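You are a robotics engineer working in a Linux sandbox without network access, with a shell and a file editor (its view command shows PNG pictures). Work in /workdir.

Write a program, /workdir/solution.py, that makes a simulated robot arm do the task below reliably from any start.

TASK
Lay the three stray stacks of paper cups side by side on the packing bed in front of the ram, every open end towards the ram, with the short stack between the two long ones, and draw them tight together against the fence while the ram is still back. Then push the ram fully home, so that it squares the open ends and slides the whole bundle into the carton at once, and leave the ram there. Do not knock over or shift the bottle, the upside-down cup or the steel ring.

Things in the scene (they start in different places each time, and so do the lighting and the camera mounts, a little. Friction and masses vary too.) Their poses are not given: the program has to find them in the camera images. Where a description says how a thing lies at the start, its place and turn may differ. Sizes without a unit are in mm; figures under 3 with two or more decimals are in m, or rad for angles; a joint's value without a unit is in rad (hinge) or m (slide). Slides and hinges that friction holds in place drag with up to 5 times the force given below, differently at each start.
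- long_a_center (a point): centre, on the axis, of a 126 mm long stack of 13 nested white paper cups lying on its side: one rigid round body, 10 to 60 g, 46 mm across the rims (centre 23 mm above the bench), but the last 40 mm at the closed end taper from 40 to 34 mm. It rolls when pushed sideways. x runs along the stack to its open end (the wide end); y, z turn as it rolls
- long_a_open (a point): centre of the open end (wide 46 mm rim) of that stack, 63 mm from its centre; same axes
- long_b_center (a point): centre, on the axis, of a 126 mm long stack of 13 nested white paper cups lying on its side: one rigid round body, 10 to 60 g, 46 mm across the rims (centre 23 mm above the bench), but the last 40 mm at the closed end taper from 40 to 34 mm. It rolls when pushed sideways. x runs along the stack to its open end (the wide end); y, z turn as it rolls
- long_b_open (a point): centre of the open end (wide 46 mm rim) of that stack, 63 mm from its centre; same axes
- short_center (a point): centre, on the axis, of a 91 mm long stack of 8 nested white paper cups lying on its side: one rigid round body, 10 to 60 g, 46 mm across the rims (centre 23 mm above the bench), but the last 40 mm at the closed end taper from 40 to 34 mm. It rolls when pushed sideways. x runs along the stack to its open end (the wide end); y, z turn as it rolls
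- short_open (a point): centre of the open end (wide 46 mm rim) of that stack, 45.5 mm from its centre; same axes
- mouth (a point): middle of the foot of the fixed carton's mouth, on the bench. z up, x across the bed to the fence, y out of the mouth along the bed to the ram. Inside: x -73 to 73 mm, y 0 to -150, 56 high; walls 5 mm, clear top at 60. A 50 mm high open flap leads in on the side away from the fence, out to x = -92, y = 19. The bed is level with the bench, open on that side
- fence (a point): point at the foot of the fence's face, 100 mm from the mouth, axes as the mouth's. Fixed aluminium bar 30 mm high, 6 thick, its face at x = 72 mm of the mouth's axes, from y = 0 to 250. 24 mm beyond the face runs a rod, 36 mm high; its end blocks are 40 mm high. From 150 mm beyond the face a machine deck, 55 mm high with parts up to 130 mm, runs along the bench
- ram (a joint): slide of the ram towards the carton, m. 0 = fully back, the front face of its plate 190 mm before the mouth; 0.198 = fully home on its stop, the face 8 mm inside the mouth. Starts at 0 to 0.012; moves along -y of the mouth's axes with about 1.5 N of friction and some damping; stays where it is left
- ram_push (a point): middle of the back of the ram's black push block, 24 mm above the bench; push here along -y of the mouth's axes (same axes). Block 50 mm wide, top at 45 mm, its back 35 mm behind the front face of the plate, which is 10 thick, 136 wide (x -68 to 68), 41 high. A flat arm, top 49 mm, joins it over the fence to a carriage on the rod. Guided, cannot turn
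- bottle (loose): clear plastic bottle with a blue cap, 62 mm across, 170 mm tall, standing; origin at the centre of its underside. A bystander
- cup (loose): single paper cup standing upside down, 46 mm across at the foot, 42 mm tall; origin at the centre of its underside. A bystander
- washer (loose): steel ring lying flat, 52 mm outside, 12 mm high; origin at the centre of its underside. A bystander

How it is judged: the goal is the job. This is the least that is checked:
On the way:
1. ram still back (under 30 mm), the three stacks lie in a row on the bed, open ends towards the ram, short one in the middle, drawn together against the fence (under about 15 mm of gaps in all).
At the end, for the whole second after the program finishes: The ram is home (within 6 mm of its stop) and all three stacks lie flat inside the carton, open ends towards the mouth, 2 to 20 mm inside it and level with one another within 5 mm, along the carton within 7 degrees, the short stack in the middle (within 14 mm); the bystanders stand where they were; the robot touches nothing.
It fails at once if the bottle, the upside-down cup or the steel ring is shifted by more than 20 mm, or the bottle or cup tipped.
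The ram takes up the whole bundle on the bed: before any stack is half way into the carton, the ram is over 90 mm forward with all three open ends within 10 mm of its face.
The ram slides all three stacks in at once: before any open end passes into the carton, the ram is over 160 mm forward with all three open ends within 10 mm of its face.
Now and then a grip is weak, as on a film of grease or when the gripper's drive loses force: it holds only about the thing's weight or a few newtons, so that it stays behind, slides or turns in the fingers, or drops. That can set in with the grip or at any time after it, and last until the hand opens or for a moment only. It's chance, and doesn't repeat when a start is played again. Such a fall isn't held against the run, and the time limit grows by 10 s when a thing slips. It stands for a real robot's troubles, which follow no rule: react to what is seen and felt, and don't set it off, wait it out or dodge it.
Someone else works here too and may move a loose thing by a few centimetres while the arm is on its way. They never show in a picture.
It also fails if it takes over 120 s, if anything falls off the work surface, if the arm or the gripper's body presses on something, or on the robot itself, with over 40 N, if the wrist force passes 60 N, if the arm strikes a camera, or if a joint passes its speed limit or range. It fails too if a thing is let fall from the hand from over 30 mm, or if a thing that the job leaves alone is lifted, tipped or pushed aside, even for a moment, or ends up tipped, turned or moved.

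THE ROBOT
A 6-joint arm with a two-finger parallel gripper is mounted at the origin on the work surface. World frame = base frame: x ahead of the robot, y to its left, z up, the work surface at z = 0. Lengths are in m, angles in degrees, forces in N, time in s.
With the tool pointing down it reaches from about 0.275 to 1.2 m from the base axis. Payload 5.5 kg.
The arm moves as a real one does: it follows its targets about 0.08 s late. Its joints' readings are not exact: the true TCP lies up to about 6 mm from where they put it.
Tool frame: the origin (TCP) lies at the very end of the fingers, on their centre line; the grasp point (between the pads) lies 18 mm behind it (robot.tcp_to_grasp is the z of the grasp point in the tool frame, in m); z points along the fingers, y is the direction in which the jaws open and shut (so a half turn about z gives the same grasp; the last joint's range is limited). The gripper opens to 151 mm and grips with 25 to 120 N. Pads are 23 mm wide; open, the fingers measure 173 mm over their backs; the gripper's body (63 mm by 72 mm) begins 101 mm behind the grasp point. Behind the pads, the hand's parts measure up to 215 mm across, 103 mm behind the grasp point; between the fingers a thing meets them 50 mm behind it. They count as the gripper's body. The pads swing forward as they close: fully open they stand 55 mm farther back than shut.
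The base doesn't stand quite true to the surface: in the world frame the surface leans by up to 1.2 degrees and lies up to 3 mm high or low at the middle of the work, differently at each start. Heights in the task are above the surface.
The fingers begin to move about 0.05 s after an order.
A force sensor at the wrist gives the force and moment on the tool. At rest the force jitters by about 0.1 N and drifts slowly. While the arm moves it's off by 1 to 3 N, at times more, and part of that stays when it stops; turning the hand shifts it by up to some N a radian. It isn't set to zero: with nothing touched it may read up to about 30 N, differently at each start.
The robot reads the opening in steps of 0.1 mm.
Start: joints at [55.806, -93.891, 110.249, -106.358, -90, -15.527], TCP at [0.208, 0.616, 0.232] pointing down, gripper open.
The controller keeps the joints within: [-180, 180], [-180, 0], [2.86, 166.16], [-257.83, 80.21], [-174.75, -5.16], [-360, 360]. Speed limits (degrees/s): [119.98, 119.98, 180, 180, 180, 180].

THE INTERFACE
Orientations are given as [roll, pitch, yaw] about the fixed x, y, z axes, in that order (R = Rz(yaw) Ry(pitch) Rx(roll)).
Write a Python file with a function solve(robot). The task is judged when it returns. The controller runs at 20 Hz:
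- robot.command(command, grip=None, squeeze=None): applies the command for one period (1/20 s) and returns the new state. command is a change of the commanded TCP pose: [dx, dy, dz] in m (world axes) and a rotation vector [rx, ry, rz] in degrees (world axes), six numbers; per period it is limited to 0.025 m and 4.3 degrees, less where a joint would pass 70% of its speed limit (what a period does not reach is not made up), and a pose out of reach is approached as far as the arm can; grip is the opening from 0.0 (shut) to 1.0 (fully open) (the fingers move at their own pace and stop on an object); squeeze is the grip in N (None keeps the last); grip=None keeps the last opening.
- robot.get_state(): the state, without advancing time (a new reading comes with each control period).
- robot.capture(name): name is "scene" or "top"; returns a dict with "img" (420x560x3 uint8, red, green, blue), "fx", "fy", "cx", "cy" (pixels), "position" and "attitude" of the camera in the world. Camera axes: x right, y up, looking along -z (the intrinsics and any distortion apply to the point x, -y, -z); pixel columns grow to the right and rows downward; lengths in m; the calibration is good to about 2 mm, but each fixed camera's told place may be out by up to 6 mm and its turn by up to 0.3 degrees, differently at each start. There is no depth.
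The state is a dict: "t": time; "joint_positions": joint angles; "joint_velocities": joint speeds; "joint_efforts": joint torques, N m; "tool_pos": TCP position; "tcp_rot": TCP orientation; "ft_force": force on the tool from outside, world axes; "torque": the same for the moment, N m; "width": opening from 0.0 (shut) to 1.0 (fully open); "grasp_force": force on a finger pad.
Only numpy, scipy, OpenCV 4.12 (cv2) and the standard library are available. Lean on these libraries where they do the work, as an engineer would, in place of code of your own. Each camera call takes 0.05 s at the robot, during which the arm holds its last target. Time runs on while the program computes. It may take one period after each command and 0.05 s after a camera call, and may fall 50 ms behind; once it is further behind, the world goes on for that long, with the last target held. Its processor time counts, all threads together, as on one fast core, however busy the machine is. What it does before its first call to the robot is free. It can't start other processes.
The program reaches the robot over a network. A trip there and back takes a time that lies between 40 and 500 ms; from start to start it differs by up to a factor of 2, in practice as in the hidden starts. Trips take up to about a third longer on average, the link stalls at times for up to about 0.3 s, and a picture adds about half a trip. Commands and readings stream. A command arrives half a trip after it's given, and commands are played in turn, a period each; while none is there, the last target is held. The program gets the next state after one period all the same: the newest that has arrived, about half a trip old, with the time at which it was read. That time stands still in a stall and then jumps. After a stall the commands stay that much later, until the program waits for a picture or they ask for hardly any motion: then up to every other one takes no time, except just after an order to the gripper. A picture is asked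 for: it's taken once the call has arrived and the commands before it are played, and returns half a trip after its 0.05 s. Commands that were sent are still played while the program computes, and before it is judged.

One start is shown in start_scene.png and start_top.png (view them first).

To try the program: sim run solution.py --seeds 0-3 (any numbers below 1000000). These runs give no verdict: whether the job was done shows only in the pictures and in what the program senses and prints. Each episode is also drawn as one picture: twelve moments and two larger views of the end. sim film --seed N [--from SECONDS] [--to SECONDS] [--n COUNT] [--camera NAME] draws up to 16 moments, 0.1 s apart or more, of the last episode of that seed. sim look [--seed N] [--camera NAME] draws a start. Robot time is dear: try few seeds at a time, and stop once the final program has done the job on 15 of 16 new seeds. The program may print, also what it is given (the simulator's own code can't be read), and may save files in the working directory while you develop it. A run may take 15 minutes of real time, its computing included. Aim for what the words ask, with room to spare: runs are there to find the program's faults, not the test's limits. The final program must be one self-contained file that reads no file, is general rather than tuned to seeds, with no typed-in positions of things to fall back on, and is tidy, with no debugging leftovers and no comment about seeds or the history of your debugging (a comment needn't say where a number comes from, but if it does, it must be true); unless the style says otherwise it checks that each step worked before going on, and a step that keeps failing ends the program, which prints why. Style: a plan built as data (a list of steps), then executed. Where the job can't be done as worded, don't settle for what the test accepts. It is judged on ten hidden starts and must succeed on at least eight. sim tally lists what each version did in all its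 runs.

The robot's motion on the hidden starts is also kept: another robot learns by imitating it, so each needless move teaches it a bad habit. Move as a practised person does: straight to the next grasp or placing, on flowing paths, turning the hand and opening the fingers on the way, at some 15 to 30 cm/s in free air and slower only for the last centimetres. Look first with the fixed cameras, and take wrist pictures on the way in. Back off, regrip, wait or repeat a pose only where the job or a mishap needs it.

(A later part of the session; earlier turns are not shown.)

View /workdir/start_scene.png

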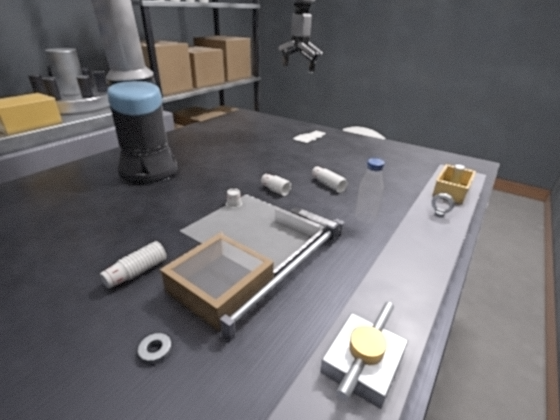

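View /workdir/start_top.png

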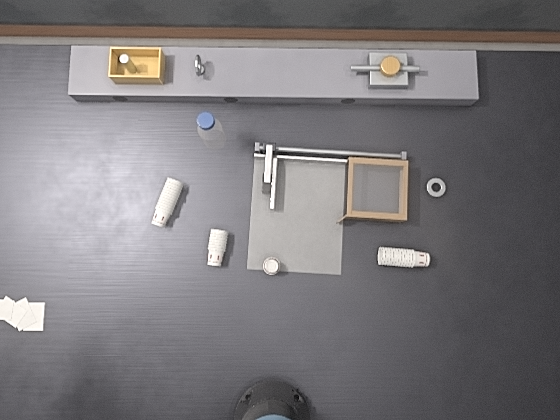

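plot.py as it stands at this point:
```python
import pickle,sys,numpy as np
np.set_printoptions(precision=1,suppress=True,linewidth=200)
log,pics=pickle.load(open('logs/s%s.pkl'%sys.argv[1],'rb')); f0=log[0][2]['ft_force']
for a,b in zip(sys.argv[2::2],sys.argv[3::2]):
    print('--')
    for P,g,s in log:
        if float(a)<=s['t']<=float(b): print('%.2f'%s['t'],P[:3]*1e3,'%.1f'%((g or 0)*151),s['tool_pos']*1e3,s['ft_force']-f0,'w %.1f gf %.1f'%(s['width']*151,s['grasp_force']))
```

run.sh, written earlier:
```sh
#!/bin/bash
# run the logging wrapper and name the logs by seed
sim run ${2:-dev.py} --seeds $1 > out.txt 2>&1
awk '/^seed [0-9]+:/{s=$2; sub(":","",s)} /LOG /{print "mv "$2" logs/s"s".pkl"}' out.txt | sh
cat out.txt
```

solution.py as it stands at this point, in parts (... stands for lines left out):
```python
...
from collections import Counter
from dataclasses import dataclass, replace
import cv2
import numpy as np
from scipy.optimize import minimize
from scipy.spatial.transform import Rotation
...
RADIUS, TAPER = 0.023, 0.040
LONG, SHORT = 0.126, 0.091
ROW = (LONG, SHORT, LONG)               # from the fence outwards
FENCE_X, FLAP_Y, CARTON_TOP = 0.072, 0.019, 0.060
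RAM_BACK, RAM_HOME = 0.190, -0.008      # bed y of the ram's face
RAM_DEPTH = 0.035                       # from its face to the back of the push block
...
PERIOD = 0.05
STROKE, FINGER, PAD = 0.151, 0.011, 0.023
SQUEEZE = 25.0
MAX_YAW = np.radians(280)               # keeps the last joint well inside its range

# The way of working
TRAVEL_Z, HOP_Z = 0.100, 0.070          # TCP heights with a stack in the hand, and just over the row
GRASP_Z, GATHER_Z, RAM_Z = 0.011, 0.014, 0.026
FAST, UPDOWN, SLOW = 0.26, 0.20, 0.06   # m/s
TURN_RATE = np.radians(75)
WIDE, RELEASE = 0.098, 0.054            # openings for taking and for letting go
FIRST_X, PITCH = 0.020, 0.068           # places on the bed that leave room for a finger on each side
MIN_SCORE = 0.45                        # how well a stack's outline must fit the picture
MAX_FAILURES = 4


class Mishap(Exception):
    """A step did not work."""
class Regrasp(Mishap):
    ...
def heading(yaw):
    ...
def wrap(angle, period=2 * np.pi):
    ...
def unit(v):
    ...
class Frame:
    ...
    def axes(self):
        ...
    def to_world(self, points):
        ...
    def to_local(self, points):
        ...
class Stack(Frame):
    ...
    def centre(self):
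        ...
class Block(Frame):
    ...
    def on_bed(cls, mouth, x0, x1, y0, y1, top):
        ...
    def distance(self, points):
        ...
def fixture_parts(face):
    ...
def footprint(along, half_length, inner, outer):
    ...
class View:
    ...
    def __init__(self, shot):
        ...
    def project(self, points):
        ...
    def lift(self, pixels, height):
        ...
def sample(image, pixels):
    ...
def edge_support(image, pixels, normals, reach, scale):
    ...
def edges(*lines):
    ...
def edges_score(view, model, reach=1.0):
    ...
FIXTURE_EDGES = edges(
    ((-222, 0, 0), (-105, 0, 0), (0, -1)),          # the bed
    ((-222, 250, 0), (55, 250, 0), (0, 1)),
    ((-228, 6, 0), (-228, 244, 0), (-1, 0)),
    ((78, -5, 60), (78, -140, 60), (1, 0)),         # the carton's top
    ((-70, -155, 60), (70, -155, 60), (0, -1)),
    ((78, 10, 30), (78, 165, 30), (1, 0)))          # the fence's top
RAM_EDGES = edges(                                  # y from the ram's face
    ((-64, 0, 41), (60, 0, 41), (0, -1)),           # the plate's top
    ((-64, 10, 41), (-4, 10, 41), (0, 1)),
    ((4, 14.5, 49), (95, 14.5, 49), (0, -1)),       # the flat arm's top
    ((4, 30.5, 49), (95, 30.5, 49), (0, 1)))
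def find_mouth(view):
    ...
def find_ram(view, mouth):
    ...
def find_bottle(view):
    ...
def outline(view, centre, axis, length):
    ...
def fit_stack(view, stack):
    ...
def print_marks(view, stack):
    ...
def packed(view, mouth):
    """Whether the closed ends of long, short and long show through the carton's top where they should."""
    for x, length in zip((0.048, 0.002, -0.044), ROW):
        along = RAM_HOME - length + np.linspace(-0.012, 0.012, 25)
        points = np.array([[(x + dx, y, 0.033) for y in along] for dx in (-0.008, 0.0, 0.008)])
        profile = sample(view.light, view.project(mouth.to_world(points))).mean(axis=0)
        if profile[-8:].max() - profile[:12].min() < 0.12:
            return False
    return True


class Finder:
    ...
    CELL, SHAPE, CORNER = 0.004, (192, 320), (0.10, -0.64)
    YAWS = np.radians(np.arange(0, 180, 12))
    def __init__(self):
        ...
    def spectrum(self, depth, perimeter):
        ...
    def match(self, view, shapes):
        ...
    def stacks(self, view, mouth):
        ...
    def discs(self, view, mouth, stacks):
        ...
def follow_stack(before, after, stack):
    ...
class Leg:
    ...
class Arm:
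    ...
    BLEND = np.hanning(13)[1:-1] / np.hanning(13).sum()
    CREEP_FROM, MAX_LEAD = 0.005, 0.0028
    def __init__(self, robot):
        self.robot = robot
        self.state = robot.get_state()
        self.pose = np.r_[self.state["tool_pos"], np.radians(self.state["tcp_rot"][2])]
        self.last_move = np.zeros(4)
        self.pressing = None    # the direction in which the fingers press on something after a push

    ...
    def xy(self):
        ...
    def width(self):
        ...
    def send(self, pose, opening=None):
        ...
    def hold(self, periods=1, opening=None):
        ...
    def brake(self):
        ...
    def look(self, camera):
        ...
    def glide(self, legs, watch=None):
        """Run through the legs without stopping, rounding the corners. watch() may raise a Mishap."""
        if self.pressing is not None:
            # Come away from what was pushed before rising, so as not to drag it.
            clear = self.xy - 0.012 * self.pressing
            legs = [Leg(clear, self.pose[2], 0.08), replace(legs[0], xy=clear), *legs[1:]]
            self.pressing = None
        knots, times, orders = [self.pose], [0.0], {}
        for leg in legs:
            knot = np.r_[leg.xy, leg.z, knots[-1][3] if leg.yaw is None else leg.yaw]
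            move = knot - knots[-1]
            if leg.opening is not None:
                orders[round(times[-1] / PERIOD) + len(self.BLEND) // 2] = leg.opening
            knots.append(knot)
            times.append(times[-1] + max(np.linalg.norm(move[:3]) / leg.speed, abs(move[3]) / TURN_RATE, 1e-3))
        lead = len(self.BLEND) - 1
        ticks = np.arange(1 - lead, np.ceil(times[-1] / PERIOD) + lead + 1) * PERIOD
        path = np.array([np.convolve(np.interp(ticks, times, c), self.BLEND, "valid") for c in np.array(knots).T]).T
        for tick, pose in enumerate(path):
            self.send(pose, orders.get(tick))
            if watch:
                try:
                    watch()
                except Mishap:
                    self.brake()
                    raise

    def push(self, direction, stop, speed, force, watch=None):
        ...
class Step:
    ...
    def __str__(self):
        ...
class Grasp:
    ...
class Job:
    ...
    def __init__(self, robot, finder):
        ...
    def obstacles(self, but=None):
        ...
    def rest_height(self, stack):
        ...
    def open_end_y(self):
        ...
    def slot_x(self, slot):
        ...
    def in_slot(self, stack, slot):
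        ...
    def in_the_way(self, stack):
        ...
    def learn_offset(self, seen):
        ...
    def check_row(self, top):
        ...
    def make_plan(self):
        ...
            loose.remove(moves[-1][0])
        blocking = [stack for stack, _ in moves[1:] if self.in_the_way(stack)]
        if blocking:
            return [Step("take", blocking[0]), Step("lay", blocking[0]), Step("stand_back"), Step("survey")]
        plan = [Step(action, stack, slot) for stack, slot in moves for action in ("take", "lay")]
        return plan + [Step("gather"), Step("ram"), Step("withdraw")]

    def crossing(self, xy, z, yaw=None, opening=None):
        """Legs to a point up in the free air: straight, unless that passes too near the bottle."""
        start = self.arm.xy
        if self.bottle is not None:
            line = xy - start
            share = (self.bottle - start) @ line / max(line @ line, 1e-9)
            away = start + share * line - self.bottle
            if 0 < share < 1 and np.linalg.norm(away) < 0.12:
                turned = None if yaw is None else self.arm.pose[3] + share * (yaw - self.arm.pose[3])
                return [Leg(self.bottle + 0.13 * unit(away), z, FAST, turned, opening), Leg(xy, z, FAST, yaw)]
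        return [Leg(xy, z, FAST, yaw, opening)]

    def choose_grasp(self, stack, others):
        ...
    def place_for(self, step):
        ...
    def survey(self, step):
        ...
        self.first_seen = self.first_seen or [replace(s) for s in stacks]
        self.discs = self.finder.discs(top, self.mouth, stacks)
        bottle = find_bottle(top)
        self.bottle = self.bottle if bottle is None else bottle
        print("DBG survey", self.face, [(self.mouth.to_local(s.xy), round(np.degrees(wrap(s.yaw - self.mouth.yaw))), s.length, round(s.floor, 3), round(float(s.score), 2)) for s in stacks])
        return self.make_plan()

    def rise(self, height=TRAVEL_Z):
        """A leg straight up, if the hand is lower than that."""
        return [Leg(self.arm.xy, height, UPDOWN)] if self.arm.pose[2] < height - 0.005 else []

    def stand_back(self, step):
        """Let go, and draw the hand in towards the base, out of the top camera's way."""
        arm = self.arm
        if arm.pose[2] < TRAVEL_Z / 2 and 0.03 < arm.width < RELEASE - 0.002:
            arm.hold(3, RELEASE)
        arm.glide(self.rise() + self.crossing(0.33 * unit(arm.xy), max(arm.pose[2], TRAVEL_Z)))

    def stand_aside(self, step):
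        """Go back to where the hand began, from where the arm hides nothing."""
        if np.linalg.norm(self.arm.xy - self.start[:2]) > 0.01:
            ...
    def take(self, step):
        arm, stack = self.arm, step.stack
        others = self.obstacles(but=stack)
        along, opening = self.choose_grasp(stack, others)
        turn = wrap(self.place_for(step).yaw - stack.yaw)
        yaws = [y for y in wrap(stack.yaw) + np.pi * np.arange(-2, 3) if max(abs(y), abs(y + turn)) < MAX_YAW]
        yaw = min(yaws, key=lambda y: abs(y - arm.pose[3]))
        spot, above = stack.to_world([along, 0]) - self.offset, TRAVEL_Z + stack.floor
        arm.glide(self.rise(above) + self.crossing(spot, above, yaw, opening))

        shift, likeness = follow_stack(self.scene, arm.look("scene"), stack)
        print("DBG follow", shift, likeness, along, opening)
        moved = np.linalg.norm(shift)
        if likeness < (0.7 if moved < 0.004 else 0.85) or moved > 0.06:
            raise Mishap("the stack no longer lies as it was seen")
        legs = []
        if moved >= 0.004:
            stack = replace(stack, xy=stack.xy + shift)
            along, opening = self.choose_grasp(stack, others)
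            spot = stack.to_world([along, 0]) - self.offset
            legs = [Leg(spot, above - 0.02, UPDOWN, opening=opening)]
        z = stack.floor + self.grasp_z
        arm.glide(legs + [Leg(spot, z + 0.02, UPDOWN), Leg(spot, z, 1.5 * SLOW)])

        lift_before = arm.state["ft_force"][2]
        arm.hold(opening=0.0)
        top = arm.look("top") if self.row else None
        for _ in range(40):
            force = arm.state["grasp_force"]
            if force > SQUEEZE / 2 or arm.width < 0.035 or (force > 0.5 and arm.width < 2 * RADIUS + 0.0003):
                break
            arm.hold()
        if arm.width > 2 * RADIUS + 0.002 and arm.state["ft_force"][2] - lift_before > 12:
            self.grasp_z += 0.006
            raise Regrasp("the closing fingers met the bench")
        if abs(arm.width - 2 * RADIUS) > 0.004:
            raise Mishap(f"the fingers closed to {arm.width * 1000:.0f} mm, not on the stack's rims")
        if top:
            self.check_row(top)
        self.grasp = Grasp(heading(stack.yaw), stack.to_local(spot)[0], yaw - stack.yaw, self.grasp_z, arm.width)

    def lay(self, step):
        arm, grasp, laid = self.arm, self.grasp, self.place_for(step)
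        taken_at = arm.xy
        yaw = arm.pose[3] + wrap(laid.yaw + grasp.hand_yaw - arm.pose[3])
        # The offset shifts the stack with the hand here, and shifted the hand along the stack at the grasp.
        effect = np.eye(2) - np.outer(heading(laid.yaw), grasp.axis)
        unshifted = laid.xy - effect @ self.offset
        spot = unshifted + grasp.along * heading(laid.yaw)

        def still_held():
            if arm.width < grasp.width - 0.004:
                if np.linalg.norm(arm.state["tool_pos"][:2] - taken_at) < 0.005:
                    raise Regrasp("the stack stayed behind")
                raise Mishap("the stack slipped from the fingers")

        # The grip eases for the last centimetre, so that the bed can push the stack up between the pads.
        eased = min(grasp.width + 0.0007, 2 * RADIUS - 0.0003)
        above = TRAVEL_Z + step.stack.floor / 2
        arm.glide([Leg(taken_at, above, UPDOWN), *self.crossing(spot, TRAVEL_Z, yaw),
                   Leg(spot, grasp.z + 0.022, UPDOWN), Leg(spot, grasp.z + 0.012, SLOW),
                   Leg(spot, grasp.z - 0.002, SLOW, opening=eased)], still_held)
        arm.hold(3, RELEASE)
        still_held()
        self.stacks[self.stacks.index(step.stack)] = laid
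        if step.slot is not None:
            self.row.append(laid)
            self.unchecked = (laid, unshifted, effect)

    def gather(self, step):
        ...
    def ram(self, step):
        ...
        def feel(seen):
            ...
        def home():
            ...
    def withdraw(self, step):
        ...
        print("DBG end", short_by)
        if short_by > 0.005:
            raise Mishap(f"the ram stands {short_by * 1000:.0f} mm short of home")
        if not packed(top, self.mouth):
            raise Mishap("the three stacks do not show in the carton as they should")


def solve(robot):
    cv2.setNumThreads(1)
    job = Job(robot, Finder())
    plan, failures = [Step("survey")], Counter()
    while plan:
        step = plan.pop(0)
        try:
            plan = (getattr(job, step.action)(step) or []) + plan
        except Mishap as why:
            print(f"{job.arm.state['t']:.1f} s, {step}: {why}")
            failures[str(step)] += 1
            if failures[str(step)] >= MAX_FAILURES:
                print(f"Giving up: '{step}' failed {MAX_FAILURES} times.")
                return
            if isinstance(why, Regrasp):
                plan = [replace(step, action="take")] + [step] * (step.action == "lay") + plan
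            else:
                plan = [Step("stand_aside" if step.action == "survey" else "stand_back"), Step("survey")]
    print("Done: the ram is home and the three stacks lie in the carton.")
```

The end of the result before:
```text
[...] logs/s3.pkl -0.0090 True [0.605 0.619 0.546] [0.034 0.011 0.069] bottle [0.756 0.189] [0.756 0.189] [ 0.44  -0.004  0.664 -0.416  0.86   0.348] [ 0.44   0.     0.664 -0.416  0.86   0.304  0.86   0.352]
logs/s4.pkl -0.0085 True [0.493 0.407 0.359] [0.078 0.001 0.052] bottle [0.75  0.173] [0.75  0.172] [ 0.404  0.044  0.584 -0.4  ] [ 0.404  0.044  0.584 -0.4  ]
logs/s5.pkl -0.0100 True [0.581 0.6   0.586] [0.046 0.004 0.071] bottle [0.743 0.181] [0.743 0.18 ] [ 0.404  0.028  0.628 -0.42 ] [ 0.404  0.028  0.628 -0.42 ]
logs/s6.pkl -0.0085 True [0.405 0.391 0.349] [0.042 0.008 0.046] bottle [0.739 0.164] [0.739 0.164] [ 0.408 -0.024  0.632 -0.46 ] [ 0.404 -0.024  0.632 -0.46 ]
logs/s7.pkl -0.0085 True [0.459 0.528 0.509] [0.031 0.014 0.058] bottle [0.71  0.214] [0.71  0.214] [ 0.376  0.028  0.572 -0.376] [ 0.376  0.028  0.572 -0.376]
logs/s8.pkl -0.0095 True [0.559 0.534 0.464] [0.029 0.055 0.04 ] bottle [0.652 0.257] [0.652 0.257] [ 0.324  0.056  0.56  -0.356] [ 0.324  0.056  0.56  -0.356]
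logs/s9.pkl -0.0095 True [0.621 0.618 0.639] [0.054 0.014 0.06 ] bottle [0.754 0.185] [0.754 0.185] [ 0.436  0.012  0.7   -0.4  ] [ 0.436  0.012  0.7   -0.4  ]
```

```bash
cd /workdir; python3 - <<'E'
s=open('solution.py').read()
def rep(a,b):
    global s
    assert s.count(a)==1,(s.count(a),a); s=s.replace(a,b)
rep('''        if self.pressing is not None:
            # Come away from what was pushed before rising, so as not to drag it.
            clear = self.xy - 0.012 * self.pressing
            legs = [Leg(clear, self.pose[2], 0.08), replace(legs[0], xy=clear), *legs[1:]]
            self.pressing = None
''','''        self.pressing = None
''')
rep('''    def rise(self, height=TRAVEL_Z):
        """A leg straight up, if the hand is lower than that."""
        return [Leg(self.arm.xy, height, UPDOWN)] if self.arm.pose[2] < height - 0.005 else []

''','')
rep('''    def crossing(self''','''    def rise(self, height=TRAVEL_Z):
        """Legs up to that height. After a push the fingers first come away, so as not to drag anything."""
        arm = self.arm
        if arm.pressing is not None:
            clear = arm.xy - 0.012 * arm.pressing
            return [Leg(clear, arm.pose[2], 0.08), Leg(clear, height, UPDOWN)]
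        return [Leg(arm.xy, height, UPDOWN)] if arm.pose[2] < height - 0.005 else []

    def crossing(self''')
rep('''        """Let go, and draw the hand in towards the base, out of the top camera's way."""
        arm = self.arm
        if arm.pose[2] < TRAVEL_Z / 2 and 0.03 < arm.width < RELEASE - 0.002:
            arm.hold(3, RELEASE)
''','''        """Draw the hand in towards the base, out of the top camera's way."""
        arm = self.arm
''')
a=s.index("        lift_before = arm.state"); b=s.index("        self.grasp = Grasp(")
s=s[:a]+'''        try:
            self.close_fingers()
        except Mishap:
            if arm.width > EMPTY:
                arm.hold(3, arm.width + 0.009)
            raise
'''+s[b:]
rep('''    def lay(self, step):''','''    def close_fingers(self):
        """Close on the stack. Meanwhile the arm is clear of the bed, so the row is looked at."""
        arm = self.arm
        upward = arm.state["ft_force"][2]
        arm.hold(opening=0.0)
        top = arm.look("top") if self.row else None
        for _ in range(40):
            force = arm.state["grasp_force"]
            if force > SQUEEZE / 2 or arm.width < EMPTY or (force > 0.5 and arm.width < 2 * RADIUS + 0.0003):
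                break
            arm.hold()
        if arm.width > 2 * RADIUS + 0.002 and arm.state["ft_force"][2] - upward > 12:
            self.grasp_z += 0.006
            raise Regrasp("the closing fingers met the bench")
        if abs(arm.width - 2 * RADIUS) > 0.004:
            raise Mishap(f"the fingers closed to {arm.width * 1000:.0f} mm, not on the stack's rims")
        if top:
            self.check_row(top)

    def lay(self, step):''')
rep("if arm.width < grasp.width - 0.004:","if arm.width < EMPTY:")
rep("FIRST_X, PITCH","EMPTY = 0.030                           # fingers closer than this hold no part of a stack\nFIRST_X, PITCH")
rep("profile[:12].min() < 0.12","profile[:12].min() < 0.18")
open('solution.py','w').write(s)
d=open('dev.py').read()
# fault injection: the fingers open for a moment part-way through one carry
open('dev_drop.py','w').write(d.replace("def solve(robot):\n    r=Rec(robot)","""class Drop(Rec):
    rng=None; n=0; t=None; carrying=False
    def command(s,c,grip=None,squeeze=None):
        if s.rng is None:
            s.rng=np.random.default_rng(int(abs(s.pics[0][1]['position'][0])*1e7)); s.which=s.rng.integers(1,4); s.at=s.rng.integers(16,40); print('INJECT',s.which,s.at)
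        st=s.log[-1][2] if s.log else None
        held=st is not None and st['grasp_force']>20 and st['width']>.27
        if held and not s.carrying: s.n+=1; s.t=0
        s.carrying=held
        if s.n==s.which and s.t is not None:
            s.t+=1
            if s.t==s.at: grip=.36; print('DROP at',s.P)
            if s.t==s.at+4: grip=0; s.which=-1
        return super().command(c,grip,squeeze)
def solve(robot):
    r=Drop(robot)"""))
open('dev_gather.py','w').write(d.replace("def solve(robot):\n","""g=sol.Job.gather; done=[]
def gather(self,step):
    g(self,step)
    if not done: done.append(1); self.gathered=False; raise sol.Mishap('injected')
sol.Job.gather=gather
def solve(robot):
"""))
E
./run.sh 10-11 dev_gather.py; ./run.sh 12-15 dev_drop.py
```

```text
seed 10: ran (35.84 s, 0.21 s of it while the program computed)
  peaks (forces smoothed over 0.04 s; joint_speed as a share of its limit): {'wrist_N': 13.76, 'joint_speed': 0.53}
  printed:
    DBG survey 0.18650000000000017 [(array([-0.0632,  0.4844]), 161, 0.126, np.float64(0.0), 0.8), (array([-0.1856, -0.1153]), 55, 0.126, np.float64(0.0), 0.77), (array([-0.1772,  0.3065]), -180, 0.091, np.float64(0.0), 0.76)]
    DBG follow [-0.0009  0.0013] 0.9702439 0.007 0.098
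    DBG follow [0.0003 0.    ] 0.993477 0.007 0.098
    DBG row 0 [0.02   0.1008] [0.0185 0.1017] -0.0004760035318196465 0.6809696 [0. 0.]
    DBG follow [ 0.0008 -0.0007] 0.9503416 0.007 0.098
    DBG row 0 [0.0185 0.1017] [0.0181 0.1018] 0.009739038010852852 0.69257146 [-0.0012  0.0019]
    DBG row 1 [-0.0495  0.1183] [-0.0491  0.1186] 0.004218197251000699 0.66782963 [-0.0012  0.0019]
    DBG gather 0.0010574888052938686 0.0005726671377464152
    26.9 s, gather: injected
    29.3 s, survey: only 2 of the three stacks can be seen lying down
    33.2 s, survey: only 2 of the three stacks can be seen lying down
    33.8 s, survey: only 2 of the three stacks can be seen lying down
    34.4 s, survey: only 2 of the three stacks can be seen lying down
    Giving up: 'survey' failed 4 times.
    LOG /workdir/logs/1799218965843.pkl
seed 11: ran (35.79 s, 0.19 s of it while the program computed)
  peaks (forces smoothed over 0.04 s; joint_speed as a share of its limit): {'wrist_N': 13.07, 'joint_speed': 0.35}
  printed:
    DBG survey 0.18400000000000016 [(array([-0.1915,  0.3366]), 91, 0.126, np.float64(0.0), 0.82), (array([-0.1815, -0.1427]), 10, 0.126, np.float64(0.0), 0.75), (array([-0.0442,  0.4681]), 150, 0.091, np.float64(0.0), 0.83)]
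    DBG follow [ 0.0003 -0.0003] 0.9887391 0.007 0.098
    DBG follow [ 0.0003 -0.    ] 0.98375833 0.007 0.098
    DBG row 0 [0.02   0.0995] [0.0112 0.1017] -0.008230768177626135 0.54349977 [0. 0.]
    DBG follow [-0.0001  0.    ] 0.9810851 0.007 0.098
    DBG row 0 [0.0112 0.1017] [0.0115 0.102 ] 0.006543736761067009 0.6523761 [-0.0084  0.0007]
    DBG row 1 [-0.0568  0.117 ] [-0.0586  0.1167] -0.005216683063721472 0.5939015 [-0.0084  0.0007]
    DBG gather -0.0001877161930322474 0.0014521063197635176
    27.0 s, gather: injected
    29.5 s, survey: only 2 of the three stacks can be seen lying down
    33.1 s, survey: only 2 of the three stacks can be seen lying down
    33.7 s, survey: only 2 of the three stacks can be seen lying down
    34.3 s, survey: only 2 of the three stacks can be seen lying down
    Giving up: 'survey' failed 4 times.
    LOG /workdir/logs/1799218962141.pkl
seed 10 drawn, picture: /workdir/pics/film_16_10.png
seed 11 drawn, picture: /workdir/pics/film_16_11.png
2 run
seed 12: ran (36.84 s, 0.13 s of it while the program computed)
  peaks (forces smoothed over 0.04 s; joint_speed as a share of its limit): {'wrist_N': 32.16, 'joint_speed': 0.53}
  printed:
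    DBG survey 0.18700000000000017 [(array([-0.1841,  0.3089]), 7, 0.126, np.float64(0.0), 0.82), (array([-0.2042, -0.1443]), 98, 0.126, np.float64(0.0), 0.75), (array([-0.0468,  0.4787]), 79, 0.091, np.float64(0.0), 0.83)]
    INJECT 3 39
    DBG follow [0.0001 0.0001] 0.9979829 0.007 0.098
    DBG follow [-0.      0.0002] 0.99879867 0.007 0.098
    DBG row 0 [0.02  0.101] [0.0204 0.1086] 0.010130446554981631 0.6358339 [0. 0.]
    DBG follow [0.     0.0001] 0.99569 0.007 0.098
    DBG row 0 [0.0204 0.1086] [0.0204 0.1086] 0.002443058360414252 0.6150508 [0.0005 0.006 ]
    DBG row 1 [-0.0476  0.1185] [-0.0472  0.1213] 0.021949767574537482 0.6207309 [0.0005 0.006 ]
    DROP at [ 0.4652 -0.0433  0.0606 86.2583]
    DBG gather 0.0010728267856029983 8.69699463308995e-05
    DBG ram [np.float64(0.017653643255542962)] 0.0016403317985869137
    DBG end 3.469446951953614e-18
    Done: the ram is home and the three stacks lie in the carton.
    LOG /workdir/logs/1799219040161.pkl
seed 13: ran (47.74 s, 0.33 s of it while the program computed)
  peaks (forces smoothed over 0.04 s; joint_speed as a share of its limit): {'wrist_N': 26.06, 'joint_speed': 0.58}
  printed:
    DBG survey 0.18650000000000017 [(array([-0.1939,  0.3389]), -17, 0.126, np.float64(0.0), 0.72), (array([-0.0451,  0.4867]), 154, 0.126, np.float64(0.0), 0.58), (array([-0.2052, -0.1346]), 70, 0.091, np.float64(0.0), 0.81)]
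    INJECT 1 24
    DBG follow [0.0002 0.    ] 0.9888536 0.007 0.098
    DROP at [  0.5215   0.1231   0.1    194.0096]
    7.9 s, lay stack 1: the stack slipped from the fingers
    DBG survey 0.18650000000000017 [(array([-0.1157,  0.2059]), 21, 0.126, np.float64(0.0), 0.64), (array([-0.0453,  0.4868]), 154, 0.126, np.float64(0.0), 0.59), (array([-0.2052, -0.1346]), 70, 0.091, np.float64(0.0), 0.81)]
    DBG follow [0.0001 0.    ] 0.9910933 0.007 0.098
    DBG follow [ 0.0002 -0.0001] 0.9941517 0.007 0.098
    DBG row 0 [0.02   0.1008] [0.0233 0.1024] -0.01677193444120295 0.6082554 [0. 0.]
    DBG follow [-0.0001  0.0005] 0.99045855 0.007 0.098
    DBG row 0 [0.0233 0.1024] [0.0233 0.1023] -0.0004437625345019569 0.6115159 [0.0032 0.0035]
    DBG row 1 [-0.0447  0.1183] [-0.0436  0.1192] 0.0032631368114852677 0.63591224 [0.0032 0.0035]
    DBG gather 0.0012462757905649796 0.0007151210181730572
    DBG ram [np.float64(0.019910440224533022)] 0.0021699408188680103
    DBG end -0.0014999999999999979
    Done: the ram is home and the three stacks lie in the carton.
    LOG /workdir/logs/1799219065984.pkl
seed 14: ran (37.27 s, 0.16 s of it while the program computed)
  peaks (forces smoothed over 0.04 s; joint_speed as a share of its limit): {'wrist_N': 55.08, 'joint_speed': 0.58}
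  printed:
    DBG survey 0.17850000000000016 [(array([-0.1847, -0.1152]), -4, 0.126, np.float64(0.0), 0.82), (array([-0.062 ,  0.4674]), 135, 0.126, np.float64(0.0), 0.81), (array([-0.1707,  0.3224]), 90, 0.091, np.float64(0.0), 0.84)]
    INJECT 3 27
    DBG follow [-0.0001  0.0001] 0.9987529 0.007 0.098
    DBG follow [ 0.     -0.0001] 0.9989759 0.007 0.098
    DBG row 0 [0.02   0.0968] [0.0172 0.0962] 0.013093186520693578 0.6151207 [0. 0.]
    DROP at [ 0.5295  0.068   0.0648 94.6983]
    DBG follow [ 0. -0.] 0.99853987 0.007 0.098
    DBG row 0 [0.0172 0.0962] [0.017  0.0962] 0.0007991635964388344 0.6217588 [-0.0027  0.0006]
    DBG row 1 [-0.0508  0.1143] [-0.0494  0.1172] 0.035854256158041053 0.65836364 [-0.0027  0.0006]
    DBG gather 0.0017240908589673948 0.0016188236201373348
    DBG ram [np.float64(0.025914063787548066)] 0.001657247668269246
    DBG end -0.0009999999999999974
    Done: the ram is home and the three stacks lie in the carton.
    LOG /workdir/logs/1799219038259.pkl
seed 15: stopped at 23.74 s: the force at the wrist passed 60 N (23.74 s, 0.07 s of it while the program computed)
  peaks (forces smoothed over 0.04 s; joint_speed as a share of its limit): {'wrist_N': 65.77, 'joint_speed': 0.59}
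  printed:
    DBG survey 0.18650000000000017 [(array([-0.176 ,  0.3056]), 161, 0.126, np.float64(0.0), 0.76), (array([-0.064 ,  0.4858]), 56, 0.126, np.float64(0.0), 0.75), (array([-0.1853, -0.1031]), 171, 0.091, np.float64(0.0), 0.73)]
    INJECT 3 29
    DBG follow [0. 0.] 0.9986521 0.007 0.098
    DBG follow [-0.0001  0.    ] 0.9899337 0.007 0.098
    DBG row 0 [0.02   0.1008] [0.0178 0.1054] 0.019630767690063333 0.5876626 [0. 0.]
    DBG follow [ 0.0002 -0.0002] 0.9926538 0.007 0.098
    DBG row 0 [0.0178 0.1054] [0.0177 0.1054] -0.002928895890223604 0.59010017 [-0.0021  0.0017]
    DBG row 1 [-0.0502  0.1183] [-0.0505  0.1243] 0.019327556554509684 0.6058634 [-0.0021  0.0017]
    DROP at [  0.4836  -0.0019   0.1    103.3137]
    LOG /workdir/logs/1799219020515.pkl
seed 12 drawn, picture: /workdir/pics/film_20_12.png
seed 13 drawn, picture: /workdir/pics/film_20_13.png
seed 14 drawn, picture: /workdir/pics/film_20_14.png
seed 15 drawn, picture: /workdir/pics/film_20_15.png
4 run
```

```bash
cd /workdir; python3 plot.py 15 22.0 24; python3 - <<'E'
import pickle,numpy as np
log,pics=pickle.load(open('logs/s14.pkl','rb')); f0=log[0][2]['ft_force']
F=np.array([np.linalg.norm(s['ft_force']-f0) for _,_,s in log]); t=log[F.argmax()][2]['t']; print(t,F.max())
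import os; os.system('python3 plot.py 14 %f %f'%(t-1,t+.6))
E
sim film --seed 15 --from 22.2 --to 23.7 --n 12
cat > t8.py <<'E'
import pickle,sys,cv2,numpy as np,dbg,solution as V
F=V.Finder(); O=[]
for s,k in((10,3),(11,3),(13,1),(0,-1)):
    log,pics=pickle.load(open('logs/s%d.pkl'%s,'rb')); m=V.find_mouth(V.View(pics[0][1]))
    v=V.View([p for p in pics if p[0]=='top'][k][1]); x,y=v.project(m.to_world([-.04,.1,0])).astype(int)
    O.append(dbg.draw(V,v,F.stacks(v,m),None,(y-60,y+60,x-75,x+75),5))
dbg.sheet(O,2,'a.png')
E
python3 t8.py
```

View /workdir/a.png

```text
--
22.01 [451.5 146.7  86. ] 0.0 [449.9 152.2  23.6] [-0.9 -0.7 -1.4] w 44.8 gf 25.7
22.05 [452.5 141.9  91.6] 0.0 [450.  152.1  29.2] [-1.4 -0.6 -1.2] w 44.8 gf 25.7
22.09 [454.  135.4  95.6] 0.0 [450.  152.2  35.5] [-1.2 -0.2  2.2] w 44.8 gf 25.7
22.15 [455.7 127.2  98.1] 0.0 [450.2 152.1  43.9] [-1.6 -1.  -2.5] w 44.8 gf 25.7
22.20 [457.8 117.6  99.4] 0.0 [450.1 152.   52.6] [-1.8 -1.1 -1.1] w 44.8 gf 25.7
22.21 [460.  107.2  99.9] 0.0 [450.1 152.   54.1] [-1.8 -1.  -1.1] w 44.8 gf 25.7
22.25 [462.4  96.4 100. ] 0.0 [450.3 151.7  62. ] [-1.7 -0.6 -0.2] w 44.8 gf 25.7
22.36 [464.7  85.5 100. ] 0.0 [451.3 148.4  80.9] [-1.8  0.7  2.2] w 44.8 gf 25.7
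22.39 [467.1  74.6 100. ] 0.0 [451.9 146.2  85.6] [-1.3  0.1  2.1] w 44.8 gf 25.7
22.44 [469.5  63.7 100. ] 0.0 [453.  141.4  91.3] [-0.6  0.3  1.2] w 44.8 gf 25.7
22.50 [471.8  52.7 100. ] 0.0 [454.7 133.7  95.9] [0.1 0.3 1.3] w 44.8 gf 25.7
22.56 [474.2  41.8 100. ] 0.0 [456.8 123.9  98.6] [ 0.1 -0.7  1.4] w 44.8 gf 25.7
22.61 [476.5  30.9 100. ] 0.0 [458.8 114.2  99.7] [ 0.1 -1.5 -0.2] w 44.8 gf 25.7
22.65 [478.9  20.  100. ] 0.0 [460.6 105.5 100. ] [-1.2 -0.8 -1.1] w 44.8 gf 25.7
22.71 [481.3   9.  100. ] 0.0 [463.3  93.3 100.1] [-0.3 -5.2 -1.3] w 44.8 gf 25.7
22.76 [483.6  -1.9 100. ] 0.0 [464.8  86.  100.1] [-1.5  3.  -1.4] w 44.8 gf 25.7
22.78 [486.  -12.7  99.9] 54.4 [465.5  82.1 100.1] [-2.   3.6  0.1] w 44.8 gf 25.7
22.82 [488.2 -23.   99.3] 54.4 [467.2  74.3 100. ] [-0.2  1.7  0.7] w 44.8 gf 25.7
22.88 [490.2 -32.4  97.9] 54.4 [469.5  63.8 100. ] [-0.3  0.8 -0.4] w 44.8 gf 25.7
22.93 [492.  -40.4  95.2] 54.4 [471.8  52.9 100. ] [-0.4  0.7  1.4] w 44.8 gf 25.7
22.99 [493.3 -46.7  91. ] 0.0 [475.   38.3 100. ] [-0.1  0.6  0.7] w 44.8 gf 25.7
23.04 [494.3 -51.2  85.1] 0.0 [477.4  27.4 100. ] [-1.4  2.  -0.4] w 44.8 gf 25.7
23.09 [494.9 -54.   77.7] 0.0 [479.7  16.5 100. ] [-1.   0.8  0.4] w 44.8 gf 25.7
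23.16 [495.2 -55.5  69.2] 0.0 [482.9   1.9 100. ] [-0.4  0.9 -0.7] w 44.8 gf 25.7
23.19 [495.3 -56.   60.3] 0.0 [484.4  -5.3  99.9] [ 0.5  1.1 -0.4] w 48.5 gf 0.0
23.23 [495.4 -56.2  51.7] 0.0 [486.4 -14.2  99.7] [-1.1  0.5 -0.9] w 53.7 gf 0.0
23.27 [495.4 -56.2  43.9] 0.0 [488.3 -22.7  99.2] [-0.  -0.5 -0. ] w 54.3 gf 0.0
23.31 [495.4 -56.2  37.2] 0.0 [489.7 -29.   98.3] [-0.5 -0.2 -0.9] w 54.3 gf 0.0
23.39 [495.4 -56.2  31.6] 0.0 [492.7 -42.3  93.8] [0.3 0.3 0.5] w 50.6 gf 0.0
23.46 [495.4 -56.2  27.1] 0.0 [494.3 -49.6  87.2] [ 0.8 -0.3  1.3] w 40.0 gf 0.0
23.51 [495.4 -56.2  23.3] 0.0 [495.  -53.   80.3] [ 0.5 -0.5  0.6] w 32.1 gf 0.0
23.54 [495.4 -56.2  20.1] 45.5 [495.3 -54.5  75. ] [-0.1 -0.6  0.8] w 26.7 gf 0.0
--
14.06 [503.4 105.   99.6] 0.0 [454.9 173.8 100. ] [ 0.8  1.5 -1.2] w 44.3 gf 29.6
14.09 [510.2  95.4  98.7] 0.0 [459.9 166.8 100. ] [ 0.9  0.9 -1.4] w 44.3 gf 29.6
14.14 [516.1  86.9  96.6] 0.0 [467.4 156.1 100. ] [ 0.9 -0.5 -1.3] w 44.3 gf 29.6
14.21 [521.1  79.9  93.2] 0.0 [477.4 142.  100. ] [ 0.7  0.4 -1.6] w 44.3 gf 29.6
14.25 [524.8  74.6  88.2] 0.0 [483.7 133.1 100. ] [ 1.2  0.6 -0.2] w 44.3 gf 29.6
14.30 [527.3  71.1  81.6] 0.0 [491.1 122.5 100. ] [ 1.  -0.3 -1.7] w 44.3 gf 29.6
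14.34 [528.8  69.   73.6] 0.0 [497.3 113.8  99.8] [-0.3  0.5 -1. ] w 44.3 gf 29.6
14.39 [529.5  68.   64.8] 0.0 [504.5 103.7  99.4] [ 0.9 -0.2 -0.1] w 44.3 gf 29.6
14.46 [529.7  67.7  56. ] 54.4 [513.2  91.4  97.6] [-0.2 -1.3  0.5] w 44.3 gf 29.6
14.51 [529.8  67.6  47.7] 54.4 [518.7  83.7  94.9] [ 0.2 -1.6  0.8] w 44.3 gf 29.6
14.56 [529.8  67.6  40.4] 54.4 [523.1  77.5  90.8] [ 0.6 -1.9  0. ] w 44.3 gf 29.6
14.61 [529.8  67.6  34.3] 54.4 [526.3  73.   85. ] [ 1.1 -2.2  0.4] w 44.3 gf 29.6
14.66 [529.8  67.6  29.3] 0.0 [528.3  70.1  77.7] [ 0.6 -1.9  0. ] w 44.3 gf 29.6
14.71 [529.8  67.6  25.2] 0.0 [529.4  68.5  69.3] [-0.1 -1.6  0.4] w 44.3 gf 29.6
14.72 [529.8  67.6  21.7] 0.0 [529.5  68.3  67.9] [ 0.  -1.3 -0.5] w 44.3 gf 29.6
14.77 [529.8  67.6  18.7] 45.5 [529.8  67.7  59.1] [-0.1 -0.8 -0.2] w 50.7 gf 0.0
14.86 [529.8  67.6  16.1] 45.5 [529.7  67.6  44.2] [ 0.5 -0.3 -0.7] w 54.3 gf 0.0
14.90 [529.8  67.6  13.8] 45.5 [529.6  67.6  38.5] [ 0.1  0.5 -1. ] w 54.3 gf 0.0
14.94 [529.8  67.6  12. ] 45.5 [529.6  67.6  33.6] [-0.4 -0.1 -0.1] w 51.8 gf 0.0
15.01 [529.8  67.6  10.6] 45.5 [529.8  67.7  27.4] [-4.9 10.7 27.7] w 42.8 gf 25.9
15.04 [529.8  67.6   9.7] 45.5 [530.5  67.9  25.5] [-19.2   6.3  65.6] w 42.8 gf 39.2
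15.10 [529.8  67.6   9.3] 45.5 [531.8  67.5  22.7] [ 2.   0.6 16.7] w 45.2 gf 10.3
15.14 [529.8  67.6   9.1] 45.5 [531.5  67.4  19.9] [ 1.4 -0.4 11.6] w 45.5 gf 9.1
15.19 [529.8  67.6   9. ] 45.5 [531.   67.4  16.9] [-0.   0.2 12. ] w 45.5 gf 9.5
15.22 [529.8  67.6   9. ] 45.5 [530.9  67.4  15.2] [-0.1  0.6 12.8] w 45.5 gf 9.8
15.28 [529.8  67.6   9. ] 54.0 [530.9  67.4  13. ] [ 0.2  0.3 13.4] w 45.5 gf 10.2
15.36 [529.8  67.6   9. ] 54.0 [530.9  67.3  11.2] [-0.   0.1 13.5] w 45.5 gf 10.6
15.40 [529.8  67.6   9. ] 54.0 [530.9  67.4  10.6] [-0.3 -0.1 13.8] w 45.5 gf 10.7
15.45 [529.8  67.6   9.1] 54.0 [530.9  67.3  10.2] [-0.4 -0.  14.2] w 45.5 gf 10.8
15.47 [529.8  67.6   9.6] 54.0 [530.9  67.3  10.1] [-0.6 -0.  14.3] w 45.5 gf 10.9
15.55 [529.8  67.6  11. ] 54.0 [530.9  67.3   9.9] [-1.3 -0.3 15. ] w 45.5 gf 10.9
15.61 [529.8  67.6  13.6] 54.0 [530.5  67.4   9.6] [-0.3  0.4  0.2] w 50.6 gf 0.0
15.0417 68.68552490143055
picture: /workdir/pics/part_0_15.png
```

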